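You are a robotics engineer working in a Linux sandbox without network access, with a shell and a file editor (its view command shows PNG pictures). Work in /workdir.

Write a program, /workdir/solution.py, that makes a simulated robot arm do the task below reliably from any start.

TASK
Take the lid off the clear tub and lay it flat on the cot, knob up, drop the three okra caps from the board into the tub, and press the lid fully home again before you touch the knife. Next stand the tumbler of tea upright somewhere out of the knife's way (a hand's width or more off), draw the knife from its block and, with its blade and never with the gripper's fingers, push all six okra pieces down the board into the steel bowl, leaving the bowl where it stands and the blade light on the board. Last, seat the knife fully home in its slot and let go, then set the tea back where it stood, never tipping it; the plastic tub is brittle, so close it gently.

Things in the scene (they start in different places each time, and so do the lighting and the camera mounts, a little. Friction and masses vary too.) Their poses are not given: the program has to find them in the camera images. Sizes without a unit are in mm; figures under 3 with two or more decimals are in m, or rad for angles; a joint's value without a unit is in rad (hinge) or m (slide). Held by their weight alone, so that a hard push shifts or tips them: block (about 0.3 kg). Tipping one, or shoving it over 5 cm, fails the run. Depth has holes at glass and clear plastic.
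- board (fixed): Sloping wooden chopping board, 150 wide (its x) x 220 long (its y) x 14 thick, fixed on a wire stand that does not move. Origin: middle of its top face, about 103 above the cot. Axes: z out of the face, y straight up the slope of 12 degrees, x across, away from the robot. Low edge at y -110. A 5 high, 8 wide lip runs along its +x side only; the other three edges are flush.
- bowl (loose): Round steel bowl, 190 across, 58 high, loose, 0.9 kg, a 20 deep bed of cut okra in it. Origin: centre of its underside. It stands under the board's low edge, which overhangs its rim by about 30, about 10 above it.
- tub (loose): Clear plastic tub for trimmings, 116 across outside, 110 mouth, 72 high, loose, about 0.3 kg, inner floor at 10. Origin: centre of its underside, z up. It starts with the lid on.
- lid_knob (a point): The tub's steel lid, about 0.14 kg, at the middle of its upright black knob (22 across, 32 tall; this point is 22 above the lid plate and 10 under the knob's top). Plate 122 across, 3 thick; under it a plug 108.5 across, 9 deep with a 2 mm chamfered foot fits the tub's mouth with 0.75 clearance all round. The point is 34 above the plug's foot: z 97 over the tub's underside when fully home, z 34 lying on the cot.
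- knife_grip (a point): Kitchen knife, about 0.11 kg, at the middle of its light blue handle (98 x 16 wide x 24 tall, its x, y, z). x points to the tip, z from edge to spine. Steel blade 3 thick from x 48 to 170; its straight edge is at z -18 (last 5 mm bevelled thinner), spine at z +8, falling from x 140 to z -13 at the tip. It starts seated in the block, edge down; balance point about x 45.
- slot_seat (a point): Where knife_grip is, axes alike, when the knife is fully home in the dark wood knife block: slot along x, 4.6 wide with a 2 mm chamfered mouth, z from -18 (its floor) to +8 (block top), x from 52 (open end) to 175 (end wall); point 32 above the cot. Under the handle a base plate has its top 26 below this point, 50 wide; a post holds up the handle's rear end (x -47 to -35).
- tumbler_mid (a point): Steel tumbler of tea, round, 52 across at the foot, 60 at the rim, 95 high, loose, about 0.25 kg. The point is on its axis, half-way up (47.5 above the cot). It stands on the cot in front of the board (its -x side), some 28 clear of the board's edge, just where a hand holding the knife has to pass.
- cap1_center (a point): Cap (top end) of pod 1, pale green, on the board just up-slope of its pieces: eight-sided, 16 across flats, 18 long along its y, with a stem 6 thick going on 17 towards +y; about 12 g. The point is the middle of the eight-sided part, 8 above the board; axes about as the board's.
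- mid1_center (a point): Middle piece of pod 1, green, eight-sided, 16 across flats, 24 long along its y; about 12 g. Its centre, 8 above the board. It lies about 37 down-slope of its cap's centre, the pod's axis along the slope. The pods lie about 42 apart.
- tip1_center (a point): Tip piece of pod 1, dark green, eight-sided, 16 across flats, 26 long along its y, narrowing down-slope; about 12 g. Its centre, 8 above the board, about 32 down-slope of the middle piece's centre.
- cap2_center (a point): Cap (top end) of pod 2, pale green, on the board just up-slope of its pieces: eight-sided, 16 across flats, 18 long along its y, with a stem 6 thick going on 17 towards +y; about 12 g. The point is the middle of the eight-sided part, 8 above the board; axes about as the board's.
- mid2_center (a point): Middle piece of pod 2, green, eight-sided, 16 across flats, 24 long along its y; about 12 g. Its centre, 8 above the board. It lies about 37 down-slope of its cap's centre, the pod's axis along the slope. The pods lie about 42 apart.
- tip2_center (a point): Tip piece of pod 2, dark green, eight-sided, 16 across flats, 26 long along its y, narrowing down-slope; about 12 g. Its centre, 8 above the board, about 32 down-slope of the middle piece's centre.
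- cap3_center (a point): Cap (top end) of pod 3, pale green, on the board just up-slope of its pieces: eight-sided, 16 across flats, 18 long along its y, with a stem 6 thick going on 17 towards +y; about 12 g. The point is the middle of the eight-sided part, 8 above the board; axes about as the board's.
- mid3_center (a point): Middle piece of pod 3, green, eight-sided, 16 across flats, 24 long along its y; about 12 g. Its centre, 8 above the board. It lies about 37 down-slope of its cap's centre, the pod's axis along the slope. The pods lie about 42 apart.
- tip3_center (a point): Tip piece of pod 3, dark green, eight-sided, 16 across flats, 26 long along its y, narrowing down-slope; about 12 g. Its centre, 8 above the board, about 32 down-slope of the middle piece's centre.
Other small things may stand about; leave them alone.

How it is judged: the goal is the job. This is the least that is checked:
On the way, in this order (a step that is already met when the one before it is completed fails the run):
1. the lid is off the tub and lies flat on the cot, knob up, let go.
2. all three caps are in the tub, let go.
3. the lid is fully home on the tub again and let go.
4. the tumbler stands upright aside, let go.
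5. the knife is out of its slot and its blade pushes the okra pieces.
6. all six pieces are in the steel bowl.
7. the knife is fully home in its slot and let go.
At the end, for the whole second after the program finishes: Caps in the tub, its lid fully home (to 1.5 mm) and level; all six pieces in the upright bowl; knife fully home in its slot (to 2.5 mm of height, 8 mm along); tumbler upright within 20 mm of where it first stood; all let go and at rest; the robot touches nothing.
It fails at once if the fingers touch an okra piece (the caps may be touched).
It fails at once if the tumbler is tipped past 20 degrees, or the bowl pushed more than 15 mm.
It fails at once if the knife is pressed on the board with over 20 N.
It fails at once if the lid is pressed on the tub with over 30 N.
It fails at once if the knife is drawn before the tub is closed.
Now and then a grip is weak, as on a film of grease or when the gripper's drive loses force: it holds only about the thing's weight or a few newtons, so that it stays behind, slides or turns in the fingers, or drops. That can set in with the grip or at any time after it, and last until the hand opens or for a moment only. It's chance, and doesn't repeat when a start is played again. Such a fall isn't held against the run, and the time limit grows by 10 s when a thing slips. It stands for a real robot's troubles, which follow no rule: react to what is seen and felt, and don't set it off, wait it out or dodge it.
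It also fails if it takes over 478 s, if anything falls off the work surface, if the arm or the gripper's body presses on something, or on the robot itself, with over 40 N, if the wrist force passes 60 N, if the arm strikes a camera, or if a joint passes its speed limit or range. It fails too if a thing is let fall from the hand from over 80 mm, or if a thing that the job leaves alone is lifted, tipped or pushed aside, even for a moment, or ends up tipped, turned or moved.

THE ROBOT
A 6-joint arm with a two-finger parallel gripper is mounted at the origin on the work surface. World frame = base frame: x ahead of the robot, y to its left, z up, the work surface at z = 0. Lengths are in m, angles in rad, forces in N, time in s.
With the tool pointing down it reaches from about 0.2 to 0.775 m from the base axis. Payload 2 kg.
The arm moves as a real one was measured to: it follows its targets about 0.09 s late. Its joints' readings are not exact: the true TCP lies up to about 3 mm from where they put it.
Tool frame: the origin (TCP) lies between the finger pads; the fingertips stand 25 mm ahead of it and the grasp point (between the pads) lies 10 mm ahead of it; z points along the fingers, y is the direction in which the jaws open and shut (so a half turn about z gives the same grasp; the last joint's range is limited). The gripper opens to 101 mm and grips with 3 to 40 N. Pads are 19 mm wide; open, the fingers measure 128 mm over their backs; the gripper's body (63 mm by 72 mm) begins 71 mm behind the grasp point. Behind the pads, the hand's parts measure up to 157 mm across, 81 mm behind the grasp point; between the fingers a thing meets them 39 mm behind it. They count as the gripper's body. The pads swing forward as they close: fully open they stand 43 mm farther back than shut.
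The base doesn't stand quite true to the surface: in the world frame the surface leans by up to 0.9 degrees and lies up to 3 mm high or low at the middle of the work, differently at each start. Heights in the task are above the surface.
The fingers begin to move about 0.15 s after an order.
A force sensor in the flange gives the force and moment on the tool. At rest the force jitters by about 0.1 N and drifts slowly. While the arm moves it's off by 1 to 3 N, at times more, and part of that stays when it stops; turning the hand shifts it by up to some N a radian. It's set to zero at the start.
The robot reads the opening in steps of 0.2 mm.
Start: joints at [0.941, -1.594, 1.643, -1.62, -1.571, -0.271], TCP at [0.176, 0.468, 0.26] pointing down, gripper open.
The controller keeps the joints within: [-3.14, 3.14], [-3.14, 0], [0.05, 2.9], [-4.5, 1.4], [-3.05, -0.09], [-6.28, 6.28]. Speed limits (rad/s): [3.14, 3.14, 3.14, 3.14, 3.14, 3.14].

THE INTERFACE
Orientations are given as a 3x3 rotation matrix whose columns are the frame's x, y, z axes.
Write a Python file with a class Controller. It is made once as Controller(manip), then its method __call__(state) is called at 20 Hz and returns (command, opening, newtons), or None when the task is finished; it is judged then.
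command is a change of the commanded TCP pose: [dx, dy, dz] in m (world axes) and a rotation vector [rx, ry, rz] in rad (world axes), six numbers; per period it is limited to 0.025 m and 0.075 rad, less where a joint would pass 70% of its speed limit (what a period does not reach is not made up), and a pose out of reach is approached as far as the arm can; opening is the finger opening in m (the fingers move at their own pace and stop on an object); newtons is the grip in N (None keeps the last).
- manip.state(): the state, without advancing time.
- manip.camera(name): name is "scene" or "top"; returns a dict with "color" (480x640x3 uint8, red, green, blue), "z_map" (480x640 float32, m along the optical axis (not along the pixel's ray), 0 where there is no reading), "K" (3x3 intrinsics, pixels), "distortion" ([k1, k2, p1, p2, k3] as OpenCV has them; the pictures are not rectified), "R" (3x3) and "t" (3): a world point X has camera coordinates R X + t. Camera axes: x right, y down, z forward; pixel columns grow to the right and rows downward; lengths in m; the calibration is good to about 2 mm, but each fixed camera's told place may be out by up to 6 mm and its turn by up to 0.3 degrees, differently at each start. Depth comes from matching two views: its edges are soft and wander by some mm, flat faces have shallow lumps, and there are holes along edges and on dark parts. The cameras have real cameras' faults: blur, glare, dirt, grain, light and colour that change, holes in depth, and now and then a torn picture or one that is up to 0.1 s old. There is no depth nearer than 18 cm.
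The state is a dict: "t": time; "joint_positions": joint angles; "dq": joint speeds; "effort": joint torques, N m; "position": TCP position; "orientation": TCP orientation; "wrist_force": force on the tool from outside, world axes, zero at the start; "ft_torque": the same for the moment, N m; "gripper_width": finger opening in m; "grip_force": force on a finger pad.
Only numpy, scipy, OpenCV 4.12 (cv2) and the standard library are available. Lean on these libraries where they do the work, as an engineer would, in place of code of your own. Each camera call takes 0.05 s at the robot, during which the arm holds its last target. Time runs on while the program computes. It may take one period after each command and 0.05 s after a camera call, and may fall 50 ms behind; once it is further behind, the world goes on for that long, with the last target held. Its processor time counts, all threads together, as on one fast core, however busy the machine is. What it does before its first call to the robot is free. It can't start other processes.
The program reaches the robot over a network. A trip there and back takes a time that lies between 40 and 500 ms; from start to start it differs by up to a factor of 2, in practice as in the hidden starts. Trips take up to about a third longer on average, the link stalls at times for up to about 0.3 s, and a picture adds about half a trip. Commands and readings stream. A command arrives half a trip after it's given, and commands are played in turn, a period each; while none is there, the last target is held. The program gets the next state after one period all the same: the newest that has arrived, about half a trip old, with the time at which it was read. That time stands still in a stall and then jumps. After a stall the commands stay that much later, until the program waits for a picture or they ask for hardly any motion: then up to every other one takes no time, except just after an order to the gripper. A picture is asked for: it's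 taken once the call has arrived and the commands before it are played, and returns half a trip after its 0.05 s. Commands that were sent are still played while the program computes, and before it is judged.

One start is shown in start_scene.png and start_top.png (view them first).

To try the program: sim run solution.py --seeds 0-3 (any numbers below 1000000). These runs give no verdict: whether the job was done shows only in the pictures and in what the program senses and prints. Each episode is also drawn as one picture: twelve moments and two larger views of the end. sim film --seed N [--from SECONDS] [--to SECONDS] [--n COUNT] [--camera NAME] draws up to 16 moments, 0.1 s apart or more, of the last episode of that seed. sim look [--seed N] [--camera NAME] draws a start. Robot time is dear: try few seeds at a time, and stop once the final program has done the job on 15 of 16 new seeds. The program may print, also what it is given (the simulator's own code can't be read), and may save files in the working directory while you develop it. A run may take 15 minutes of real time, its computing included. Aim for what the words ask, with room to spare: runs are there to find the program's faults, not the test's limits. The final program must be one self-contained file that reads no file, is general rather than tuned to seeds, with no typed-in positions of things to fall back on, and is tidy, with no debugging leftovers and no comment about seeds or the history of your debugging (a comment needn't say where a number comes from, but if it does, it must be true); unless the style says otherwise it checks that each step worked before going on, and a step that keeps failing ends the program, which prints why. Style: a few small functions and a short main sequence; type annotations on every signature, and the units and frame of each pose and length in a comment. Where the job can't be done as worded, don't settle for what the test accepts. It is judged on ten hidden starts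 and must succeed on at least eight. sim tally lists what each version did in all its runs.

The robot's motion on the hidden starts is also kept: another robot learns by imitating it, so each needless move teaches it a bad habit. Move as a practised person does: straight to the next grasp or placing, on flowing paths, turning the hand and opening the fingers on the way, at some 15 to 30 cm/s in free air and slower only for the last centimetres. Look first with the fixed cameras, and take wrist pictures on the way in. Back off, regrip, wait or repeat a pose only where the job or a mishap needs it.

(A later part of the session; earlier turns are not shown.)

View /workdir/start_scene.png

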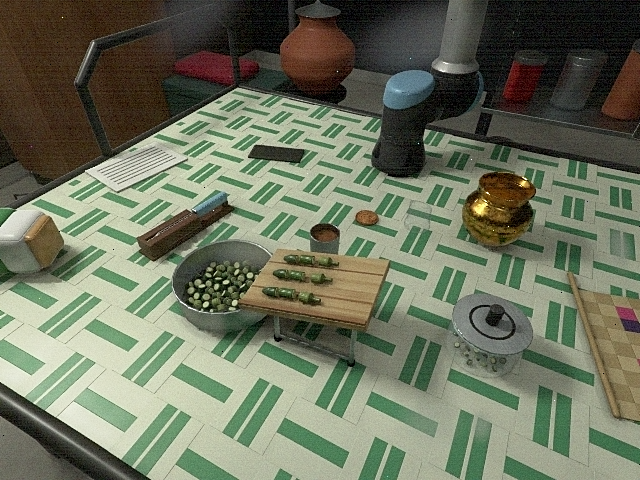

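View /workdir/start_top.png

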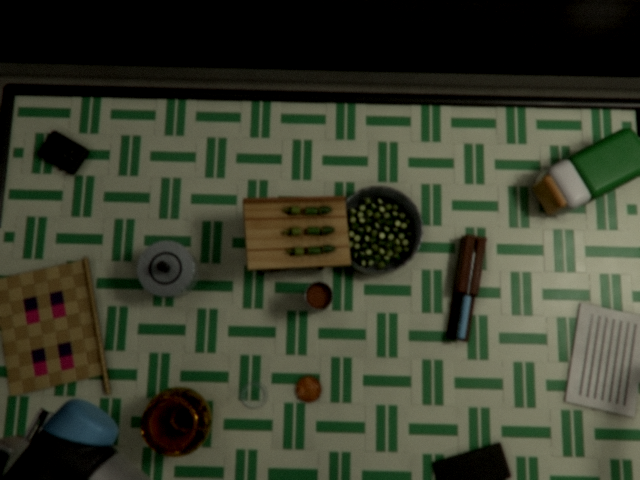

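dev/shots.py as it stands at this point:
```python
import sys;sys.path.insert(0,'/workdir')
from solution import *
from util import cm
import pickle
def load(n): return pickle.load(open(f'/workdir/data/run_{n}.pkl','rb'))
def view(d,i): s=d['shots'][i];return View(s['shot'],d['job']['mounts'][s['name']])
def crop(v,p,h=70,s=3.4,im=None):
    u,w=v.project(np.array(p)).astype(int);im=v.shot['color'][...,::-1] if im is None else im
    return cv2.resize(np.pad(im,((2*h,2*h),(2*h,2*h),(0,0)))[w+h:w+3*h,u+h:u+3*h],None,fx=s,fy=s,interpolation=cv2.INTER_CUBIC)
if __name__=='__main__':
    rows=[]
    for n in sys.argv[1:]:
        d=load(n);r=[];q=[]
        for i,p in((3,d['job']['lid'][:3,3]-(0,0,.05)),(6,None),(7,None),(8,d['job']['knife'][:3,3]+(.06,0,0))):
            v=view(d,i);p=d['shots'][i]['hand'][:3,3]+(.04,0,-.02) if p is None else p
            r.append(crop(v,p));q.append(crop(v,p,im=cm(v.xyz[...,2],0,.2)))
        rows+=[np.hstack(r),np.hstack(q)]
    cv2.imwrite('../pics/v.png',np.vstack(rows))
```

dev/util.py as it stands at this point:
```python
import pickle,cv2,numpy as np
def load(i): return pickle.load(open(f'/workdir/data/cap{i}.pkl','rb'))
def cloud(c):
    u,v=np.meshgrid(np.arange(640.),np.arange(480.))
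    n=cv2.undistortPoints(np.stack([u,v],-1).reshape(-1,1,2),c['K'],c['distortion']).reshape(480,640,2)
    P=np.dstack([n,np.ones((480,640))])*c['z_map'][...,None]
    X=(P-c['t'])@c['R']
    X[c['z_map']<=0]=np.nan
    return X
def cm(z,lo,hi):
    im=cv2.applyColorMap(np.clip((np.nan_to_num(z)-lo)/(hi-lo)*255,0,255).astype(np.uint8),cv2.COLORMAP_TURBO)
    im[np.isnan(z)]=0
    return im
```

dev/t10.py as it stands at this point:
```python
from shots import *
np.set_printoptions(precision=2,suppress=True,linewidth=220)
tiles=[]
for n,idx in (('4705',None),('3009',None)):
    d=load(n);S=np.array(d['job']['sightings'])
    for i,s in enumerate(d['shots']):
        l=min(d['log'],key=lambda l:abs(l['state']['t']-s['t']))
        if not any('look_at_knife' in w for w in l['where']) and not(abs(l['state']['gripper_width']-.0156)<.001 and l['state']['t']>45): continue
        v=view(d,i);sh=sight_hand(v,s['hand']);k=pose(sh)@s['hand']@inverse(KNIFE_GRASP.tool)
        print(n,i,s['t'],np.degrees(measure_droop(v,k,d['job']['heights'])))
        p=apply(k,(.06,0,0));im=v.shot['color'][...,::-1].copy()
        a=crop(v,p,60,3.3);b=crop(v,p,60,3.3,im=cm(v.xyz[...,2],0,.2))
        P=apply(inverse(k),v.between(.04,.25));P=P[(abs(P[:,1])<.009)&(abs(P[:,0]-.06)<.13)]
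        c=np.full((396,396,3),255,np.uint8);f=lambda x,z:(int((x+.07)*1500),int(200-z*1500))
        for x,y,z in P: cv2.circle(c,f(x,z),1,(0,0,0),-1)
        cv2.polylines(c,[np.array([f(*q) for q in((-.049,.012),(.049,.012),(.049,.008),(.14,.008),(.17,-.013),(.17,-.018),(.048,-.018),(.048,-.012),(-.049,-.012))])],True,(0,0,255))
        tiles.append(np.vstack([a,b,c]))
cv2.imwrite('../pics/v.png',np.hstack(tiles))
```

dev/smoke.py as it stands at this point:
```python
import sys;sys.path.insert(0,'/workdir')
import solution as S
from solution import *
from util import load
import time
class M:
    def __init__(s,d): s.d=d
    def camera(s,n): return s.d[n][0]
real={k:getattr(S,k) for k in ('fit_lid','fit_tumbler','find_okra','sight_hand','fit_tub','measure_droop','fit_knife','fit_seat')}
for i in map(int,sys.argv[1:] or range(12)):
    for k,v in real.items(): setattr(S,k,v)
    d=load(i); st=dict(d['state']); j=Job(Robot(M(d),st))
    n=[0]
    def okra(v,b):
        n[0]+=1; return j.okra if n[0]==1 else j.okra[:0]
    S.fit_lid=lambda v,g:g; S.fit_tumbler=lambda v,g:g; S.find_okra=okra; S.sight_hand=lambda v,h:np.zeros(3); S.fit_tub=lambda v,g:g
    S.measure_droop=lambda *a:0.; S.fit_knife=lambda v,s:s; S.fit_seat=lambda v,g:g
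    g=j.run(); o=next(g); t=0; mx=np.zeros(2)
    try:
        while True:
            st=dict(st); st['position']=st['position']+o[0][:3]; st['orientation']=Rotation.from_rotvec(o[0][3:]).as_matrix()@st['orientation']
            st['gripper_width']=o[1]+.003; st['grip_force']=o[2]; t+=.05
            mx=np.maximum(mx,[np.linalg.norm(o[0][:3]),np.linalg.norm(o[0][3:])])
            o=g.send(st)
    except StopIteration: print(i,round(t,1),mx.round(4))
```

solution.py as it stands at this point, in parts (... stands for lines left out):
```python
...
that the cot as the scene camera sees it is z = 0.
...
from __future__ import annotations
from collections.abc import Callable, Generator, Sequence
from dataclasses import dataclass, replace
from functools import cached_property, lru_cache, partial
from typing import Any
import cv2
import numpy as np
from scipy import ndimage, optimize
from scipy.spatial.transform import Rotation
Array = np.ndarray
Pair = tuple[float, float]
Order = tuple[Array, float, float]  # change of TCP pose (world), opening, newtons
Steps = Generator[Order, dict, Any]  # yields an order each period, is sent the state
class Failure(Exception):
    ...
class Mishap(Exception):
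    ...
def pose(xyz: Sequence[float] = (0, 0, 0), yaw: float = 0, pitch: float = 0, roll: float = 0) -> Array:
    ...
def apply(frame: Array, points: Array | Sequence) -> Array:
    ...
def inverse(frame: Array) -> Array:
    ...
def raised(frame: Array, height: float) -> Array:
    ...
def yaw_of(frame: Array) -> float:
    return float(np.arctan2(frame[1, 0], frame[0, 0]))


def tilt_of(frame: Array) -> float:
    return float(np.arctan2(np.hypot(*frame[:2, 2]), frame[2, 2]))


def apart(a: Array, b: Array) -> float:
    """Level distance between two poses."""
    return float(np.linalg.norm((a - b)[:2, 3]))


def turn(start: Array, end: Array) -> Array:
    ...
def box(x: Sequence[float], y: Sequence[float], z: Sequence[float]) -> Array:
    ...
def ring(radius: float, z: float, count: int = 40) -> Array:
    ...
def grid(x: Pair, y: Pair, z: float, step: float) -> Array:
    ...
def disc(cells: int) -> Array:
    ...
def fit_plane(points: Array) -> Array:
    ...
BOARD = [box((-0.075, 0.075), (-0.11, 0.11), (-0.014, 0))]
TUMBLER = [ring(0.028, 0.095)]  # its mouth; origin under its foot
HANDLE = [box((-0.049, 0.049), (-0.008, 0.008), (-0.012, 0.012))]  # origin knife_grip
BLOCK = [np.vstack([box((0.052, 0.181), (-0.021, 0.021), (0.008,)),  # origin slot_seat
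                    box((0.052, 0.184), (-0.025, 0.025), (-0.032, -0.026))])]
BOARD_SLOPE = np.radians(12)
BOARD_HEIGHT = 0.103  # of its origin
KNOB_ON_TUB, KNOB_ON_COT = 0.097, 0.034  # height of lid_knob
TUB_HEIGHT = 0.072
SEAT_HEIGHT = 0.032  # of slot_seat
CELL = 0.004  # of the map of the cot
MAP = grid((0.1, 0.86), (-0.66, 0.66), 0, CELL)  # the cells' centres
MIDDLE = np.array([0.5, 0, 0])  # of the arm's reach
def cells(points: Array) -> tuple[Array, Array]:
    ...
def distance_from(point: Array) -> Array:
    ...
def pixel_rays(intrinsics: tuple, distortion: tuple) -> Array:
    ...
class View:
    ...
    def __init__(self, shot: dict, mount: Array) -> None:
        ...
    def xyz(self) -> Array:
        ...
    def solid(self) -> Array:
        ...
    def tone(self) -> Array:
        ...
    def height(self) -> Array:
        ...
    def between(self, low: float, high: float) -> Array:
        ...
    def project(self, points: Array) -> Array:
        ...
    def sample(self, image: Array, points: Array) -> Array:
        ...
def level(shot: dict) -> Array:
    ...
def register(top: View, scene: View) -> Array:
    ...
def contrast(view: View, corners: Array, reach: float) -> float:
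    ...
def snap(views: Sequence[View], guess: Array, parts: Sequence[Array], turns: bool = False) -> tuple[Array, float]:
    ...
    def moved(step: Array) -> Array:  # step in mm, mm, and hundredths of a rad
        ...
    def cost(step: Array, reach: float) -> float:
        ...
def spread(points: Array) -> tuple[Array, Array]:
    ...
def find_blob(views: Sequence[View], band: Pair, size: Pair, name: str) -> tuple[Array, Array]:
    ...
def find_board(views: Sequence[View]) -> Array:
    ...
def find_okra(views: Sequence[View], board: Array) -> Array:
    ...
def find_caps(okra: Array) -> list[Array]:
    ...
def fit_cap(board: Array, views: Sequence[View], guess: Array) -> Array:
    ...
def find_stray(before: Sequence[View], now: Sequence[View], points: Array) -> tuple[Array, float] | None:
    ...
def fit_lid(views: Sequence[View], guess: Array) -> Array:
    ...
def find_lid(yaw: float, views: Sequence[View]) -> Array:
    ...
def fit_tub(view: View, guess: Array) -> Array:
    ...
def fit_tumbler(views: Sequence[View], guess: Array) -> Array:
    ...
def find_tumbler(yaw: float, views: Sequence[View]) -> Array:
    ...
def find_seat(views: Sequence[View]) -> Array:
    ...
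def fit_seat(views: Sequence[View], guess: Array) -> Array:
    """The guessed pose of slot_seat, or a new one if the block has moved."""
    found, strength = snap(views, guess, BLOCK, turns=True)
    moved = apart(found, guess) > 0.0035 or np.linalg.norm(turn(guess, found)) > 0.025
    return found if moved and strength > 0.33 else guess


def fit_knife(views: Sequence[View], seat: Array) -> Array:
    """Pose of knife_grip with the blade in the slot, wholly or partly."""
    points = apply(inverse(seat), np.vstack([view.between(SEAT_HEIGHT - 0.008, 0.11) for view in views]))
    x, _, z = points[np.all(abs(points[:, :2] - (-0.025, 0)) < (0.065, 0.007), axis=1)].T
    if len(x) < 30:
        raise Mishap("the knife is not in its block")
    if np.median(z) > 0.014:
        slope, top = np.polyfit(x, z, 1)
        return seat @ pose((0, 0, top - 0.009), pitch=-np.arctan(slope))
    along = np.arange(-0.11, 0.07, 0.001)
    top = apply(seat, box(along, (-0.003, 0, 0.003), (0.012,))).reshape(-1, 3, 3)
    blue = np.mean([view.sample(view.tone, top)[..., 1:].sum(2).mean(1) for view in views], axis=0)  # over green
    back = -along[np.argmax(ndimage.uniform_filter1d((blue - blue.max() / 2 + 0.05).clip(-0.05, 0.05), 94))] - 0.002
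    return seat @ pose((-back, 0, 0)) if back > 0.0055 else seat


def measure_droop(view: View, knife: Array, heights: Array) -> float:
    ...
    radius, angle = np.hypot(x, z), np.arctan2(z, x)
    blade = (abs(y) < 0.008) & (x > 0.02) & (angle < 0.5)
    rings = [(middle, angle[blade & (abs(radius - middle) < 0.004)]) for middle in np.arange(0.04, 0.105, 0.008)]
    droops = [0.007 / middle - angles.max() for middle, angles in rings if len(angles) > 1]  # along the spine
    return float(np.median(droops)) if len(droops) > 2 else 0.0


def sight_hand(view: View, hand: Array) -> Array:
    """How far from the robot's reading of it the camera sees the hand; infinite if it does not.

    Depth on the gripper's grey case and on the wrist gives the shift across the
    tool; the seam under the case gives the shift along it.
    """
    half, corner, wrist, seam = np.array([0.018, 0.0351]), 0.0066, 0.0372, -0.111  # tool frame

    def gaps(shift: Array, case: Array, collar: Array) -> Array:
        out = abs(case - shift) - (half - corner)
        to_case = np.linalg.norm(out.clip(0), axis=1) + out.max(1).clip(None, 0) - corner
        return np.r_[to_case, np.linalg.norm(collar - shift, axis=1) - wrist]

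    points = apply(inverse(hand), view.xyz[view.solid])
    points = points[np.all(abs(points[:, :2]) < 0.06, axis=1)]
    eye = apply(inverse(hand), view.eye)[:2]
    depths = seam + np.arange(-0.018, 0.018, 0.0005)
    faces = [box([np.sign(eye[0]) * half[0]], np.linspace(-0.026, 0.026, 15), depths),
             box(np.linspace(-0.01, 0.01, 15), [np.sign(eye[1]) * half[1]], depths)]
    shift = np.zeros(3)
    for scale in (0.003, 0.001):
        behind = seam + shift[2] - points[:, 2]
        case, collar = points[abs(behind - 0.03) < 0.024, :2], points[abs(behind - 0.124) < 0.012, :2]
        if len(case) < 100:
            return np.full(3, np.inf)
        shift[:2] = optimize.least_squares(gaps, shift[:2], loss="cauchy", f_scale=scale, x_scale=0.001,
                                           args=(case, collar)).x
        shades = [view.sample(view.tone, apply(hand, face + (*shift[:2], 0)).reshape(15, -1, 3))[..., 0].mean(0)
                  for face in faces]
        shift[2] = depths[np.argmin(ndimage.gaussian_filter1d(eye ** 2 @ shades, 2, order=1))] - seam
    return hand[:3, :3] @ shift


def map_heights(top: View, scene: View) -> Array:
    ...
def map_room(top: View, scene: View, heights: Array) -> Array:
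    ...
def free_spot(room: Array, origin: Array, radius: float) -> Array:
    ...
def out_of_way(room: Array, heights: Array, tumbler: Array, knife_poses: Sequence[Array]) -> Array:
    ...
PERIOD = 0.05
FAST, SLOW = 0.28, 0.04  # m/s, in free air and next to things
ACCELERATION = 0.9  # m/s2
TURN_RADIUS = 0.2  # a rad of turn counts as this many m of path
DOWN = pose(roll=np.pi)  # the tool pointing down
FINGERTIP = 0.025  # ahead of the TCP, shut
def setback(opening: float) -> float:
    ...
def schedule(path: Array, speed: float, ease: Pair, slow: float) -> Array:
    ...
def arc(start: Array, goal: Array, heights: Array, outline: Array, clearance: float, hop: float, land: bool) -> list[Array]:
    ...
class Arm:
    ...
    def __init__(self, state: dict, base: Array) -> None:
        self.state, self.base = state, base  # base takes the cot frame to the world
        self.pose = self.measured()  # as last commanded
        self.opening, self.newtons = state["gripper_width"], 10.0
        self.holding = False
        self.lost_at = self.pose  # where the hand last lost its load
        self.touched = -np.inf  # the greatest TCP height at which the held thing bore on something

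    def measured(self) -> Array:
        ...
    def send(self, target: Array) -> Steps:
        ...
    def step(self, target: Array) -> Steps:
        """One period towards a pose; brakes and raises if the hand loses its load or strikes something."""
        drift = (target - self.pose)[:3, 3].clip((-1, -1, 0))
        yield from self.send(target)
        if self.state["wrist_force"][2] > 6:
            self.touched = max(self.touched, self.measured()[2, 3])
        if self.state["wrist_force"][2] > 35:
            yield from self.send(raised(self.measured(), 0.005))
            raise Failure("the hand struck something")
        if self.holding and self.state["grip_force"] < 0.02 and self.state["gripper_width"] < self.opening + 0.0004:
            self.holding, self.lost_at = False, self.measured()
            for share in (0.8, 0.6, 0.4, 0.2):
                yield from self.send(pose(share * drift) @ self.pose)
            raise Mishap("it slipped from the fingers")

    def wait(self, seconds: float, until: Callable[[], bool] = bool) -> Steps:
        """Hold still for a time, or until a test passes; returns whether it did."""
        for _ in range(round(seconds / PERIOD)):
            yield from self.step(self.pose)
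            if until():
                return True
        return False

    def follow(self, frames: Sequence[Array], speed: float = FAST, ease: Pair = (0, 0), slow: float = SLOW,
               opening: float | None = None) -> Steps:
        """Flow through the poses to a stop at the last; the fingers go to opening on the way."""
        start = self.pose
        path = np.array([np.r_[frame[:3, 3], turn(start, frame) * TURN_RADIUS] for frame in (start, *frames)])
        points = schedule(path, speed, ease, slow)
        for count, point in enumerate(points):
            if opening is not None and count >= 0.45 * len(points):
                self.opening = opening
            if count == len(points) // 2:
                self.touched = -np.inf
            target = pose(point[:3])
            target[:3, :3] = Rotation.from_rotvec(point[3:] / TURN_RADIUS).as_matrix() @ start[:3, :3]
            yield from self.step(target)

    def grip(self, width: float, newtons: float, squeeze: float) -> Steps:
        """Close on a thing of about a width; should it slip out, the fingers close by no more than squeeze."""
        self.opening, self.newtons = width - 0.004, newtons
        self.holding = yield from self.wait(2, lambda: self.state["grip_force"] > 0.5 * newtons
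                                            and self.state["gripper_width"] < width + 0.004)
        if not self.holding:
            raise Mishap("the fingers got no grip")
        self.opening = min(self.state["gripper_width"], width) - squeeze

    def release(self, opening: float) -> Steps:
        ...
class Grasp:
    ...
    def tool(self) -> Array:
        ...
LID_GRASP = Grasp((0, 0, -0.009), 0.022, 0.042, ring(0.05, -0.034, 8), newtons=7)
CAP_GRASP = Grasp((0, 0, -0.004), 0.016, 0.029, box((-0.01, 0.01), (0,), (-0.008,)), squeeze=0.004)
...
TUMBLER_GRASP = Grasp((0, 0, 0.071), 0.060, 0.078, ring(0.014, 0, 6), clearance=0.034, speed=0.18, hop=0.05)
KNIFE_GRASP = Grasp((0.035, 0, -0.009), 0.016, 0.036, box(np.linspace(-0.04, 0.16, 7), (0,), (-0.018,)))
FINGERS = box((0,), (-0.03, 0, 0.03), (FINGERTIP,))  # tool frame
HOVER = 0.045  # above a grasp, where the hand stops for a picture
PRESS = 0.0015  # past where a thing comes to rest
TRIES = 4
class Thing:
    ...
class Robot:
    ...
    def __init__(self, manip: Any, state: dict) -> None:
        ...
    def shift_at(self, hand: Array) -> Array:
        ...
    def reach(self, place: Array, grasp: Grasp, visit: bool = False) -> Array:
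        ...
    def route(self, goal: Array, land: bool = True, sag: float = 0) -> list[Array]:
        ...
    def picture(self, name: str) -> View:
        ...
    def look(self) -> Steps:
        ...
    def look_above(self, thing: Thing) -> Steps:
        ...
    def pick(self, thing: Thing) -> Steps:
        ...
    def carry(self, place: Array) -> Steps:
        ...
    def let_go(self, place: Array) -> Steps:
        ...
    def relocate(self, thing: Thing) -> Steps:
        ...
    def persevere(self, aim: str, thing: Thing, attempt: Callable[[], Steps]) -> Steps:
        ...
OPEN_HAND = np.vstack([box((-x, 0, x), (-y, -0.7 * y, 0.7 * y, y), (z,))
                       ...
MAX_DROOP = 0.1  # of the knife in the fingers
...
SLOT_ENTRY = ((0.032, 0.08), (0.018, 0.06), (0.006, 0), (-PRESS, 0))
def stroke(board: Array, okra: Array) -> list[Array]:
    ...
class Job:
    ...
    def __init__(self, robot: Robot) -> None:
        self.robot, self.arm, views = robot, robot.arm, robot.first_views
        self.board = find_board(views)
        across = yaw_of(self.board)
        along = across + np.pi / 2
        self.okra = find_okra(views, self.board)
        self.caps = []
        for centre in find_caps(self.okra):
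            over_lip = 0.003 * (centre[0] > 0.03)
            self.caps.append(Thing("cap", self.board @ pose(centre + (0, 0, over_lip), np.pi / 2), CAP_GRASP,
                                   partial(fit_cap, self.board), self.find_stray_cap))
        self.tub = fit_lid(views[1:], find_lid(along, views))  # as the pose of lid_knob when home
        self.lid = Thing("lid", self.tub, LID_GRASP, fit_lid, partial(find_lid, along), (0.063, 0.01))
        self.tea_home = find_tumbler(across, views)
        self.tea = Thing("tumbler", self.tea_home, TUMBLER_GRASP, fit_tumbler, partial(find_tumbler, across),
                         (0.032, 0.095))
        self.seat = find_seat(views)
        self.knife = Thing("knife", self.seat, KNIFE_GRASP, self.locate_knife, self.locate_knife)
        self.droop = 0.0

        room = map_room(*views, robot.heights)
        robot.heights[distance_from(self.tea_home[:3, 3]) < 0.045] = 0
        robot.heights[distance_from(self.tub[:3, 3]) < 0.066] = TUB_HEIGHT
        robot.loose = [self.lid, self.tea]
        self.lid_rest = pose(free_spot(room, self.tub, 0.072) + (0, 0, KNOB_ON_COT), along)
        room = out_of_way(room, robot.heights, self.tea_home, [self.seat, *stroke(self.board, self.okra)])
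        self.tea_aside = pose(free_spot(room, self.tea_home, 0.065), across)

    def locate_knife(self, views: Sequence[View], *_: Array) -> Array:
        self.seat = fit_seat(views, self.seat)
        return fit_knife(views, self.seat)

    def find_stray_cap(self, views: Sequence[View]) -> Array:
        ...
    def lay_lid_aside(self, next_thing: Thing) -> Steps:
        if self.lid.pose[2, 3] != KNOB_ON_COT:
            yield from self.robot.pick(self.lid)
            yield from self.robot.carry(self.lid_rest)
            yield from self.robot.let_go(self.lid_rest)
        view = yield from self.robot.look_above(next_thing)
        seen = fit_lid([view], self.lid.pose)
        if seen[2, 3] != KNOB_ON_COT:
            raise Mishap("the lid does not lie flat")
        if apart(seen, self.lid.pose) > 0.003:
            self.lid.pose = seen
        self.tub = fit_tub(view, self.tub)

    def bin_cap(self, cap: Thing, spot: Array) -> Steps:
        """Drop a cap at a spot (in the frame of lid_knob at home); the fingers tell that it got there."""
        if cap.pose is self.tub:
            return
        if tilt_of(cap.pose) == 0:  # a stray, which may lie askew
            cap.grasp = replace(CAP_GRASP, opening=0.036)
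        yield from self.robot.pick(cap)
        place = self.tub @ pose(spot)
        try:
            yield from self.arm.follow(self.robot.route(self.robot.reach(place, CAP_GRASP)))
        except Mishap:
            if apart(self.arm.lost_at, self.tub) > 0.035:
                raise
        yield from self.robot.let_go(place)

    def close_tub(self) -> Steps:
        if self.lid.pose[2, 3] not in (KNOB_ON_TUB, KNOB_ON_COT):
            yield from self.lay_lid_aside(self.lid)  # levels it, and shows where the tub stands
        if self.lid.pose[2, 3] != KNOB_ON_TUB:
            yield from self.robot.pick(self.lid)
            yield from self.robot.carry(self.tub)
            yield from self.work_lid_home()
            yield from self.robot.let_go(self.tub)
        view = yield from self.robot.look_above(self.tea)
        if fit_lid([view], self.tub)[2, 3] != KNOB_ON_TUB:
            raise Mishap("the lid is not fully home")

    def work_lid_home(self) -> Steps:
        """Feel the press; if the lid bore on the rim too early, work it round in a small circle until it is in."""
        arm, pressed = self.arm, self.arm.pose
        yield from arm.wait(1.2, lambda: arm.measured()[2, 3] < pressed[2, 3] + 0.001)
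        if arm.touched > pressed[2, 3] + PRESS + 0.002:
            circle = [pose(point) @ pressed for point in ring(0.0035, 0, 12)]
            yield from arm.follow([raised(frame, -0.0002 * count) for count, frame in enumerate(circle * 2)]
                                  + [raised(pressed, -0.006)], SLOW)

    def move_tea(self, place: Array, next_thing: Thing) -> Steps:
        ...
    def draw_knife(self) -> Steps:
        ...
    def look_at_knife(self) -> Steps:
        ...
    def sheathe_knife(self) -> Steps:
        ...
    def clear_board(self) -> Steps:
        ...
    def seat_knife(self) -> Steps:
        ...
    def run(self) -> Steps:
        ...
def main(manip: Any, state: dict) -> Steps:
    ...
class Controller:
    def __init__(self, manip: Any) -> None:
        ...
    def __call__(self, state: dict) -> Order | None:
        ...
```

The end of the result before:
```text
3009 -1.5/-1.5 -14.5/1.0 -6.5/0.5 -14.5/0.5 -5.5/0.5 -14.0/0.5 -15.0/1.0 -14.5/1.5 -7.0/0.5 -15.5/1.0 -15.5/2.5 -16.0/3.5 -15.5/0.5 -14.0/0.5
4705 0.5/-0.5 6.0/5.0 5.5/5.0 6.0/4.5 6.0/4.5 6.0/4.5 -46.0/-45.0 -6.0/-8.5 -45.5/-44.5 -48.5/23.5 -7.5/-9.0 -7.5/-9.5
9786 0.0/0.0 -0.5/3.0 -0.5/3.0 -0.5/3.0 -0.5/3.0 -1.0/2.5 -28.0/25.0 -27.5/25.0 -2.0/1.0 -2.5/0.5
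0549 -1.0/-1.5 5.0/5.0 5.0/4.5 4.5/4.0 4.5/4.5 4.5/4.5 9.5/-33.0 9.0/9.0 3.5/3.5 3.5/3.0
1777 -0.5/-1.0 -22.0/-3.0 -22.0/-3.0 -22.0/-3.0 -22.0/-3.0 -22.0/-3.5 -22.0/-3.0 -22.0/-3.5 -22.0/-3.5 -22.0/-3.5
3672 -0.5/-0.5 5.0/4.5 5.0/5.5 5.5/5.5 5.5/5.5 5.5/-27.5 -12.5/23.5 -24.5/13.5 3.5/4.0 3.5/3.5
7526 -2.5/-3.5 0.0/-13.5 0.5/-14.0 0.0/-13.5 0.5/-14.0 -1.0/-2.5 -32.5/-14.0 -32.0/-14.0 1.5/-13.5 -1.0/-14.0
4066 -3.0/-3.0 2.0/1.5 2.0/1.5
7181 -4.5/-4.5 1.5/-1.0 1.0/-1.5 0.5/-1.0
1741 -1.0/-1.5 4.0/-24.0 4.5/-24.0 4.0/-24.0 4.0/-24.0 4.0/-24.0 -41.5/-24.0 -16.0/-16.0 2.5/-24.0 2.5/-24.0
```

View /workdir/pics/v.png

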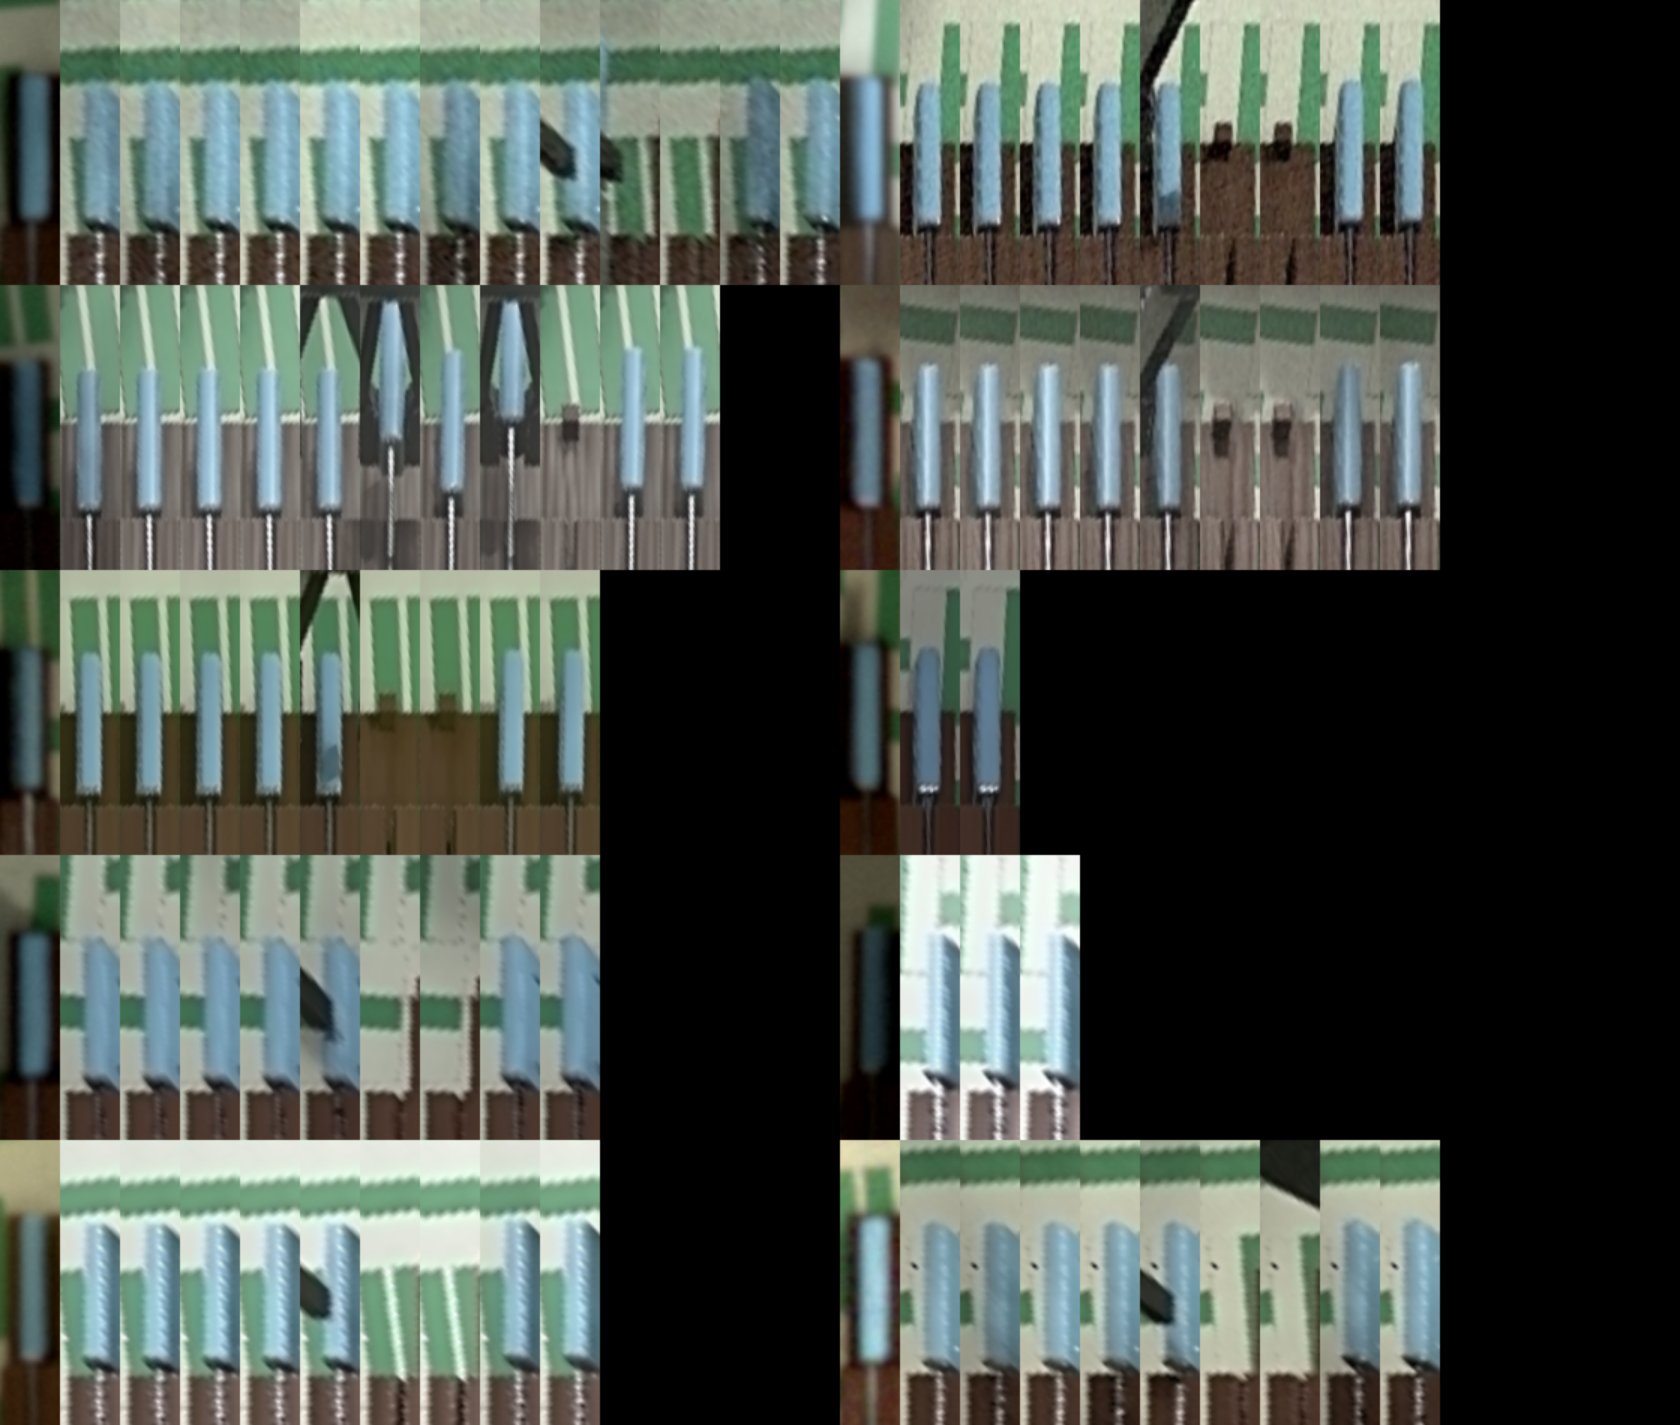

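```bash
cd /workdir/dev; cat > t12.py <<'EOF'
from shots import *
np.set_printoptions(precision=1,suppress=True,linewidth=220)
def handle_middle(view,seat):
    along = np.arange(-0.11, 0.07, 0.0005)
    top = apply(seat, box(along, (-0.003, 0, 0.003), (0.012,))).reshape(-1, 3, 3)
    _, redness, blueness = ndimage.gaussian_filter1d(view.sample(view.tone, top).mean(1), 2, axis=0).T
    blue = np.minimum(blueness, 2.5 * (blueness + redness))
    runs = ndimage.label(blue > np.percentile(blue, 75) / 2)[0]
    m=runs == np.bincount(runs, runs > 0).argmax()
    return along[m].mean(),m.sum()*.5
for n in '3009 4705 9786 0549 1777 3672 7526 4066 7181 1741'.split():
    d=load(n);v0=[view(d,0),view(d,1)];seat=find_seat(v0);r=[];h0=handle_middle(v0[1],seat)[0]
    for i,s in enumerate(d['shots']):
        h,l=handle_middle(view(d,i),seat);r.append('%.1f(%d)'%((h-h0)*1e3,l))
    print(n,'%.1f |'%(h0*1e3),*r[1:])
for i in range(12):
    from util import load as lc
    d=lc(i);m=dict(top=level(d['top'][0]),scene=level(d['scene'][0]));sc=View(d['scene'][0],m['scene']);tp=View(d['top'][0],m['top']@register(View(d['top'][0],m['top']),sc))
    seat=find_seat([tp,sc]);print(i,['%.1f(%d)'%(h*1e3,l) for h,l in (handle_middle(View(s,m['scene']),seat) for s in d['scene'])])
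EOF
python3 t12.py
```

```text
3009 0.8 | 0.0(77) 0.0(77) -0.8(74) -2.5(75) -12.8(54) -1.3(74) -9.0(62) -3.3(72) -18.5(43) -21.0(180) -21.0(180) -19.0(39) -18.5(42)
4705 4.5 | 0.0(85) -0.3(87) -0.5(86) -0.0(86) -0.8(86) -49.3(90) -12.5(86) -54.3(78) -24.8(180) -13.3(87) -13.3(88)
9786 2.8 | 0.0(80) 0.5(80) -0.2(80) 0.0(80) -0.8(80) -99.8(26) -99.5(27) -1.0(78) -1.3(78)
0549 2.8 | 0.0(87) -0.3(86) -0.2(87) -0.3(86) -0.5(86) -23.0(180) -23.0(180) -0.5(90) -0.5(90)
1777 -1.5 | 0.0(80) 0.3(81) -0.0(81) -0.3(81) -1.5(73) -18.8(180) -18.8(180) -0.8(80) -1.3(80)
3672 4.8 | 0.0(90) -1.0(86) 0.5(89) 0.5(89) -1.0(85) -25.0(180) -25.0(180) -0.2(91) -1.3(88)
7526 2.0 | 0.0(89) -0.2(89) -0.3(90) 0.3(89) -0.3(90) -22.3(180) -22.3(180) -1.8(88) -2.8(87)
4066 -1.5 | 0.0(88) 0.2(88)
7181 -8.0 | 0.0(76) 0.7(78) -1.0(76)
1741 0.8 | 0.0(77) -0.8(74) -0.5(78) -0.5(77) -1.3(75) -21.0(180) -21.0(180) -0.8(79) -1.5(78)
0 ['-21.2(36)', '-0.2(75)', '-16.0(42)']
1 ['-1.0(80)', '-1.0(80)', '-1.5(80)']
2 ['2.3(87)', '2.3(87)', '2.3(87)']
3 ['4.3(85)', '4.5(85)', '4.5(85)']
4 ['2.8(80)', '2.8(80)', '2.8(80)']
5 ['4.5(89)', '5.5(88)', '4.8(88)']
6 ['-1.0(88)', '-1.0(88)', '-1.0(88)']
7 ['1.8(89)', '1.5(89)', '1.8(90)']
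8 ['-7.7(78)', '-8.5(77)', '-8.0(77)']
9 ['1.0(77)', '0.8(78)', '1.0(77)']
10 ['2.0(85)', '2.0(86)', '1.8(86)']
11 ['5.5(90)', '5.5(90)', '5.5(90)']
```

```bash
cd /workdir/dev; python3 - <<'EOF'
import re
s=open('t12.py').read()
a=s.index("    _, redness");b=s.index("for n in")
s=s[:a]+'''    _, redness, blueness = ndimage.gaussian_filter1d(view.sample(view.tone, top).mean(1), 3, axis=0).T
    blue = np.minimum(blueness, 2.5 * (blueness + redness))
    m = ndimage.median_filter(blue > np.percentile(blue, 75) / 4, 31)
    return along[m].mean(),m.sum()*.5
'''+s[b:]
open('t12.py','w').write(s)
EOF
python3 t12.py; python3 - <<'EOF'
import sys;sys.path.insert(0,'/workdir/dev')
from shots import *
np.set_printoptions(precision=2,suppress=True,linewidth=250)
for n,i in(('3009',1),('3009',13),('7181',1),('1741',1)):
    d=load(n);seat=find_seat([view(d,0),view(d,1)]);v=view(d,i)
    top = apply(seat, box(np.arange(-0.11, 0.07, 0.0005), (-0.003, 0, 0.003), (0.012,))).reshape(-1, 3, 3)
    _,r,b=ndimage.gaussian_filter1d(v.sample(v.tone, top).mean(1), 3, axis=0).T
    print(b[::12]);print((b+r)[::12]);print()
EOF
```

```text
3009 1.0 | 0.0(79) -0.3(79) -0.5(78) -1.8(79) -1.2(80) -0.8(78) -7.8(66) -1.8(77) -3.3(75) nan(0) nan(0) -3.5(71) -18.8(42)
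4705 5.5 | 0.0(91) -0.5(92) -0.5(92) -0.2(92) -0.7(92) -49.8(97) -12.3(93) -54.5(85) nan(0) -13.5(92) -13.5(93)
9786 2.8 | 0.0(83) 0.3(82) 0.2(83) 0.0(83) -0.5(84) nan(0) nan(0) -1.3(81) -1.5(82)
0549 2.8 | 0.0(92) 0.0(92) 0.2(92) 0.0(92) 0.0(92) nan(0) nan(0) 0.0(95) 0.0(95)
1777 -1.2 | 0.0(83) 0.0(83) 0.0(83) -0.2(82) -0.2(80) nan(0) nan(0) -1.0(83) -1.5(82)
3672 4.5 | 0.0(93) -0.5(90) 0.5(92) 0.8(93) -0.5(89) nan(0) nan(0) -0.3(95) -1.0(93)
7526 2.0 | 0.0(94) -0.2(94) 0.0(94) 0.3(94) -0.5(95) nan(0) nan(0) -1.0(93) -2.2(93)
4066 0.8 | 0.0(98) -1.2(94)
7181 1.3 | 0.0(100) -0.3(100) -0.5(101)
1741 1.0 | 0.0(80) -0.8(78) -0.5(81) -0.8(80) -1.5(78) nan(0) nan(0) -1.3(82) -1.8(81)
0 ['0.3(80)', '0.0(77)', '1.8(80)']
1 ['-0.7(83)', '-0.7(83)', '-1.2(83)']
2 ['3.0(92)', '3.0(92)', '2.8(92)']
3 ['5.5(91)', '5.5(91)', '5.5(91)']
4 ['2.8(83)', '2.8(83)', '2.8(83)']
5 ['4.5(93)', '5.5(93)', '4.8(92)']
6 ['0.0(95)', '0.0(95)', '0.8(97)']
7 ['1.8(94)', '2.0(94)', '2.0(94)']
8 ['0.8(101)', '0.8(101)', '1.0(100)']
9 ['1.0(80)', '1.0(80)', '1.0(80)']
10 ['2.5(90)', '2.3(91)', '2.3(91)']
11 ['6.0(95)', '6.0(95)', '6.0(95)']
[-0.01 -0.04 -0.06 -0.07 -0.08 -0.08 -0.05 -0.    0.09  0.17  0.23  0.22  0.22  0.23  0.23  0.24  0.24  0.25  0.27  0.29  0.3   0.3   0.3   0.29  0.27  0.21  0.16  0.03 -0.12 -0.25]
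[-0.18 -0.17 -0.13 -0.11 -0.11 -0.11 -0.12 -0.18 -0.28 -0.28 -0.2  -0.06  0.01  0.04  0.05  0.05  0.04  0.03  0.02  0.02  0.03  0.03  0.03  0.03  0.02  0.01 -0.04 -0.12 -0.11 -0.1 ]

[ 0.   -0.03 -0.05 -0.06 -0.06 -0.05 -0.03  0.02  0.11  0.21  0.28  0.24  0.21  0.21  0.2   0.2   0.21  0.24  0.28  0.3   0.29  0.3   0.31  0.3   0.26  0.2   0.15  0.04 -0.08 -0.24]
[-0.18 -0.16 -0.12 -0.1  -0.1  -0.1  -0.11 -0.17 -0.26 -0.25 -0.17 -0.05  0.    0.03  0.03  0.03  0.03  0.03  0.02 -0.   -0.01 -0.01 -0.   -0.   -0.   -0.03 -0.09 -0.14 -0.16 -0.14]

[-0.   -0.   -0.   -0.    0.    0.01  0.01  0.01  0.01  0.03  0.06  0.1   0.12  0.13  0.14  0.14  0.15  0.15  0.15  0.15  0.15  0.17  0.19  0.21  0.19  0.13  0.09  0.02 -0.03 -0.08]
[-0.02 -0.02 -0.02 -0.02 -0.02 -0.03 -0.04 -0.03 -0.03 -0.01  0.01  0.03  0.04  0.04  0.04  0.04  0.04  0.04  0.04  0.04  0.04  0.03  0.03  0.02  0.02  0.02  0.03  0.01 -0.   -0.  ]

[-0.11 -0.09 -0.06  0.    0.09  0.09  0.   -0.06 -0.09 -0.09 -0.03  0.07  0.16  0.19  0.2   0.2   0.2   0.2   0.2   0.2   0.21  0.21  0.21  0.21  0.19  0.13  0.03 -0.09 -0.26 -0.37]
[-0.11 -0.12 -0.14 -0.25 -0.33 -0.32 -0.25 -0.14 -0.11 -0.1  -0.07 -0.02  0.02  0.03  0.03  0.03  0.04  0.03  0.03  0.03  0.03  0.03  0.03  0.04  0.03  0.01 -0.03 -0.08 -0.14 -0.17]

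/workdir/dev/t12.py:9: RuntimeWarning: Mean of empty slice.
  return along[m].mean(),m.sum()*.5
numpy/_core/_methods.py:144: RuntimeWarning: invalid value encountered in scalar divide
  ret = ret.dtype.type(ret / rcount)
```

```bash
cd /workdir/dev; python3 - <<'EOF'
s=open('t12.py').read()
a=s.index("    _, redness");b=s.index("for n in")
s=s[:a]+'''    blue = ndimage.gaussian_filter1d(view.sample(view.tone, top).mean(1) @ (0, 1, 2), 2)
    m = ndimage.median_filter(blue > np.percentile(blue, (25, 75)).mean(), 31)
    return along[m].mean(),m.sum()*.5
'''+s[b:]
open('t12.py','w').write(s)
EOF
python3 t12.py
```

```text
3009 -0.7 | 0.0(98) -1.0(98) -1.0(97) -0.7(98) -0.7(98) 0.0(98) -1.5(94) -0.8(97) -1.5(97) -43.2(125) -43.3(82) -2.8(97) -2.5(99)
4705 3.5 | 0.0(93) -0.5(94) -0.5(94) -0.2(94) -0.5(93) -49.0(95) -13.0(92) -54.5(82) -69.3(89) -14.0(92) -14.0(92)
9786 0.5 | 0.0(92) 0.3(93) 0.3(93) 0.0(92) -0.7(93) -63.8(94) -63.8(94) -1.8(92) -1.8(93)
0549 1.8 | 0.0(93) 0.0(93) 0.0(93) 0.0(93) 0.0(93) -53.9(97) -34.3(115) -0.3(94) -0.3(94)
1777 1.5 | 0.0(92) 0.2(93) -0.0(93) -0.3(93) 0.2(93) -42.9(107) -39.4(114) -2.3(93) -2.5(93)
3672 3.5 | 0.0(95) -0.7(93) 0.8(96) 0.3(96) -1.5(92) -62.0(103) -62.5(102) -0.2(98) -1.7(96)
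7526 1.5 | 0.0(97) -0.5(96) -0.2(98) 0.3(97) -0.3(97) -62.8(98) -62.5(98) -1.0(96) -2.5(95)
4066 -1.7 | 0.0(91) 0.0(91)
7181 0.3 | 0.0(97) 0.0(97) 0.0(97)
1741 0.3 | 0.0(91) -0.5(90) -0.2(91) 0.0(91) -0.7(89) -16.4(124) -5.5(117) -1.8(91) -1.8(91)
0 ['-2.0(97)', '-1.7(96)', '-0.2(98)']
1 ['1.5(92)', '1.5(93)', '1.5(92)']
2 ['1.8(93)', '1.8(93)', '1.8(93)']
3 ['3.5(93)', '3.5(93)', '3.5(93)']
4 ['0.5(92)', '0.5(92)', '0.5(92)']
5 ['3.3(95)', '4.5(96)', '3.3(95)']
6 ['-1.5(90)', '-1.5(90)', '-1.5(90)']
7 ['1.3(97)', '1.3(97)', '1.3(97)']
8 ['-0.2(97)', '0.0(97)', '-0.2(97)']
9 ['0.3(91)', '0.5(90)', '0.3(91)']
10 ['1.3(94)', '1.3(94)', '1.3(94)']
11 ['2.8(98)', '3.0(98)', '2.8(98)']
```

```bash
cd /workdir; python3 - <<'EOF'
s=open('solution.py').read()
def rep(a,b):
    global s
    assert s.count(a)==1,(s.count(a),a); s=s.replace(a,b)
a=s.index("def fit_knife(");b=s.index("def sight_hand(")
s=s[:a]+'''def handle_place(view: View, seat: Array) -> float:
    """Where along the slot (frame of slot_seat) the middle of the blue handle appears."""
    along = np.arange(-0.11, 0.07, 0.0005)
    top = apply(seat, box(along, (-0.003, 0, 0.003), (0.012,))).reshape(-1, 3, 3)
    blue = ndimage.gaussian_filter1d(view.sample(view.tone, top).mean(1) @ (0, 1, 2), 2)
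    return float(along[ndimage.median_filter(blue >= np.percentile(blue, (25, 75)).mean(), 31)].mean())


def fit_knife(views: Sequence[View], seat: Array, home: float) -> Array:
    """Pose of knife_grip with the blade in the slot, wholly or partly; home is handle_place with it fully home."""
    points = apply(inverse(seat), np.vstack([view.between(SEAT_HEIGHT - 0.008, 0.11) for view in views]))
    x, _, z = points[np.all(abs(points[:, :2] - (-0.025, 0)) < (0.065, 0.007), axis=1)].T
    if len(x) < 30:
        raise Mishap("the knife is not in its block")
    if np.median(z) > 0.014:
        slope, top = np.polyfit(x, z, 1)
        return seat @ pose((0, 0, top - 0.009), pitch=-np.arctan(slope))
    back = home - handle_place(views[-1], seat)
    return seat @ pose((-back, 0, 0)) if back > 0.0055 else seat


def measure_droop(view: View, knife: Array, heights: Array) -> float:
    """The angle by which the held knife has turned tip down about the pads: its spine is low and its handle high."""
    points = view.between(0.04, 0.25)
    points = points[points[:, 2] > cv2.dilate(heights, disc(3))[cells(points)] + 0.006]
    x, y, z = (apply(inverse(knife), points) - (KNIFE_GRASP.point[0], 0, 0)).T
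    droops = []
    for side, top, radii in ((1, 0.007, np.arange(0.04, 0.105, 0.008)), (-1, 0.012, np.arange(0.032, 0.085, 0.008))):
        radius, angle = np.hypot(x, z), np.arctan2(z, side * x)
        part = (abs(y) < 0.008) & (side * x > 0.02) & (angle < 0.9)
        rings = [(middle, angle[part & (abs(radius - middle) < 0.004)]) for middle in radii]
        turns = [side * (top / middle - angles.max()) for middle, angles in rings if len(angles) > 1]
        if len(turns) > 2:
            droops.append(np.median(turns))
    return float(min(droops, default=0))


'''+s[b:]
rep('''        self.droop = 0.0

''','''        self.handle_home = handle_place(views[1], self.seat)
        self.droop = 0.0

''')
rep("return fit_knife(views, self.seat)","return fit_knife(views, self.seat, self.handle_home)")
rep('''        self.touched = -np.inf  # the greatest TCP height at which the held thing bore on something
''','''        self.trace: list[tuple[Array, dict]] = []  # measured pose and state in each period since the last grip
''')
rep('''        if self.state["wrist_force"][2] > 6:
            self.touched = max(self.touched, self.measured()[2, 3])
''','''        self.trace.append((self.measured(), self.state))
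''')
rep('''            if count == len(points) // 2:
                self.touched = -np.inf
''','')
rep('''    def wait(self, seconds: float, until: Callable[[], bool] = bool) -> Steps:
        """Hold still for a time, or until a test passes; returns whether it did."""
        for _ in range(round(seconds / PERIOD)):
            yield from self.step(self.pose)
            if until():
''','''    def feel(self, hand: Array, band: Pair, held: bool = True) -> Array:
        """Mean wrist force and moment (world) since the last grip, in a band of heights over a TCP pose; NaN if none."""
        rows = [np.r_[state["wrist_force"], state["ft_torque"]] for place, state in self.trace
                if apart(place, hand) < 0.004 and band[0] < (place - hand)[2, 3] < band[1]
                and (state["grip_force"] > 0) == held]
        return np.mean(rows, axis=0) if rows else np.full(6, np.nan)

    def wait(self, seconds: float, until: Callable[[], bool] | None = None) -> Steps:
        """Hold still for a time, or until a test passes; returns whether it did."""
        for _ in range(round(seconds / PERIOD)):
            yield from self.step(self.pose)
            if until and until():
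''')
rep('''        self.opening, self.newtons = width - 0.004, newtons
''','''        self.opening, self.newtons, self.trace = width - 0.004, newtons, []
''')
rep('''        if self.lid.pose[2, 3] != KNOB_ON_COT:
            yield from self.robot.pick(self.lid)
            yield from self.robot.carry(self.lid_rest)
            yield from self.robot.let_go(self.lid_rest)
''','''        if not lies_at(self.lid.pose, KNOB_ON_COT):
            yield from self.robot.pick(self.lid)
            hand = self.arm.pose
            yield from self.robot.carry(self.lid_rest)
            if lies_at(self.lid.pose, KNOB_ON_TUB):
                self.centre_tub(hand)
            yield from self.robot.let_go(self.lid_rest)
''')
rep("if seen[2, 3] != KNOB_ON_COT:","if not lies_at(seen, KNOB_ON_COT):")
rep('''    def bin_cap(''','''    def centre_tub(self, hand: Array) -> None:
        """If the plug rubbed on the mouth as it was lifted from a TCP pose, the tub's axis lies 1 mm off that way."""
        moment = (self.arm.feel(hand, (0.001, 0.006)) - self.arm.feel(hand, (-0.001, 0.001), held=False))[3:5]
        if np.linalg.norm(moment) > 0.17:  # N m; about 0.7 N at the plug
            self.tub = pose(np.cross((0, 0, 0.001), (*moment, 0)) / np.linalg.norm(moment)) @ self.tub

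    def bin_cap(''')
rep("if self.lid.pose[2, 3] not in (KNOB_ON_TUB, KNOB_ON_COT):","if not lies_at(self.lid.pose, KNOB_ON_TUB, KNOB_ON_COT):")
rep("if self.lid.pose[2, 3] != KNOB_ON_TUB:","if not lies_at(self.lid.pose, KNOB_ON_TUB):")
rep("if fit_lid([view], self.tub)[2, 3] != KNOB_ON_TUB:","if not lies_at(fit_lid([view], self.tub), KNOB_ON_TUB):")
rep("if arm.touched > pressed[2, 3] + PRESS + 0.002:","if (arm.feel(pressed, (0.003, 0.007)) - arm.feel(pressed, (0.012, 0.028)))[2] > 2.3:")
rep('''def apart(''','''def lies_at(frame: Array, *heights: float) -> bool:
    """Whether a pose is exactly level and at one of the heights."""
    return tilt_of(frame) < 1e-6 and any(abs(frame[2, 3] - height) < 1e-6 for height in heights)


def apart(''')
open('solution.py','w').write(s)
EOF
cd dev; sed -i 's/S.fit_knife=lambda v,s:s/S.fit_knife=lambda v,s,h:s/' smoke.py; python3 smoke.py 0 1; python3 t10.py; python3 -c "
import numpy as np;print(np.cross((0,0,.001),(0,-.36,0))/.36)"; cat t9.py
```

```text
Done: every step was checked.
0 51.2 [0.014  0.0502]
Done: every step was checked.
1 50.8 [0.014  0.0525]
4705 6 50.1667 1.636549055141282
4705 8 57.675 2.315540636084215
4705 9 62.4583 2.274169231748848
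3009 10 63.2833 -1.2891602284758739
3009 11 68.2417 -0.19949757255434153
[ 0.001  0.    -0.   ]
from shots import *
import solution as S,time
np.set_printoptions(precision=1,suppress=True,linewidth=220)
mm=cv2.minMaxLoc;last=[0]
def spy(m): r=mm(m);last[0]=r[1];return r
cv2.minMaxLoc=spy
def T(f,*a):
    try: return f(*a)
    except Mishap as e: return None
rel=lambda a,b:None if a is None else (a-b)[:3,3]*1e3
for n in '3009 4705 9786 0549 1777 3672 7526 1741'.split():
    d=load(n);j=d['job'];V=[view(d,i) for i in range(len(d['shots']))];tub=fit_lid(V[1:2],find_lid(0,V[:2]))
    r=np.array([l['cmd'][:3,3] for l in d['log'] if 'release' in l['where'][1]][0])+j['sightings'][0][1];rest=pose((*r[:2],.034))
    print(n,'lid',*[(rel(T(fit_lid,[V[i]],g),g),round(last[0],2)) for i,g in((3,rest),(4,tub),(5,tub),(9,tub),(3,tub),(4,rest),(4,pose((.025,0,0))@tub))])
    t0=time.process_time();fit_lid(V[1:2],tub);t1=time.process_time()
    seat=find_seat(V[:2]);print('  tub',rel(fit_tub(V[3],tub),tub),rel(fit_tub(V[3],pose((.006,0,0))@tub),tub),rel(fit_tub(V[3],pose((0,.006,0))@tub),tub),'seat',[rel(fit_seat([V[i]],seat),seat).any() for i in(4,6,7,8,9)],[round(snap([V[i]],seat,BLOCK,True)[1],2) for i in (7,8)],rel(fit_seat([V[7]],pose((.004,.008,0))@seat),seat),round(t1-t0,2))
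    print("  knife",*[(lambda k:None if k is None else round((inverse(g)@k)[0,3]*1e3,1))(T(fit_knife,[V[i]],g)) for g in(seat,seat@pose((.015,0,0))) for i in(1,4,7,8,9)])
    H=map_heights(*V[:2]);H[distance_from(j['tumbler'][:3,3])<.045]=0
    dr=[np.degrees(measure_droop(V[i],pose(j['sightings'][i-2][1])@d['shots'][i]['hand']@inverse(KNIFE_GRASP.tool)@pose((.035,0,0),pitch=-p)@pose((-.035,0,0)),H)) for p in(0,.2) for i in(6,7)]
    print('  droop',np.array(dr),'okra',[len(find_okra([V[i]],j['board'])) for i in range(1,10)],'caps',*[rel(T(fit_cap,j['board'],[V[i]],g),g) for i in (2,4) for g in [j['board']@pose(c,np.pi/2) for c in j['caps']]],'tum',[T(fit_tumbler,[V[i]],j['tumbler']) is not None for i in(4,5,9)])
```

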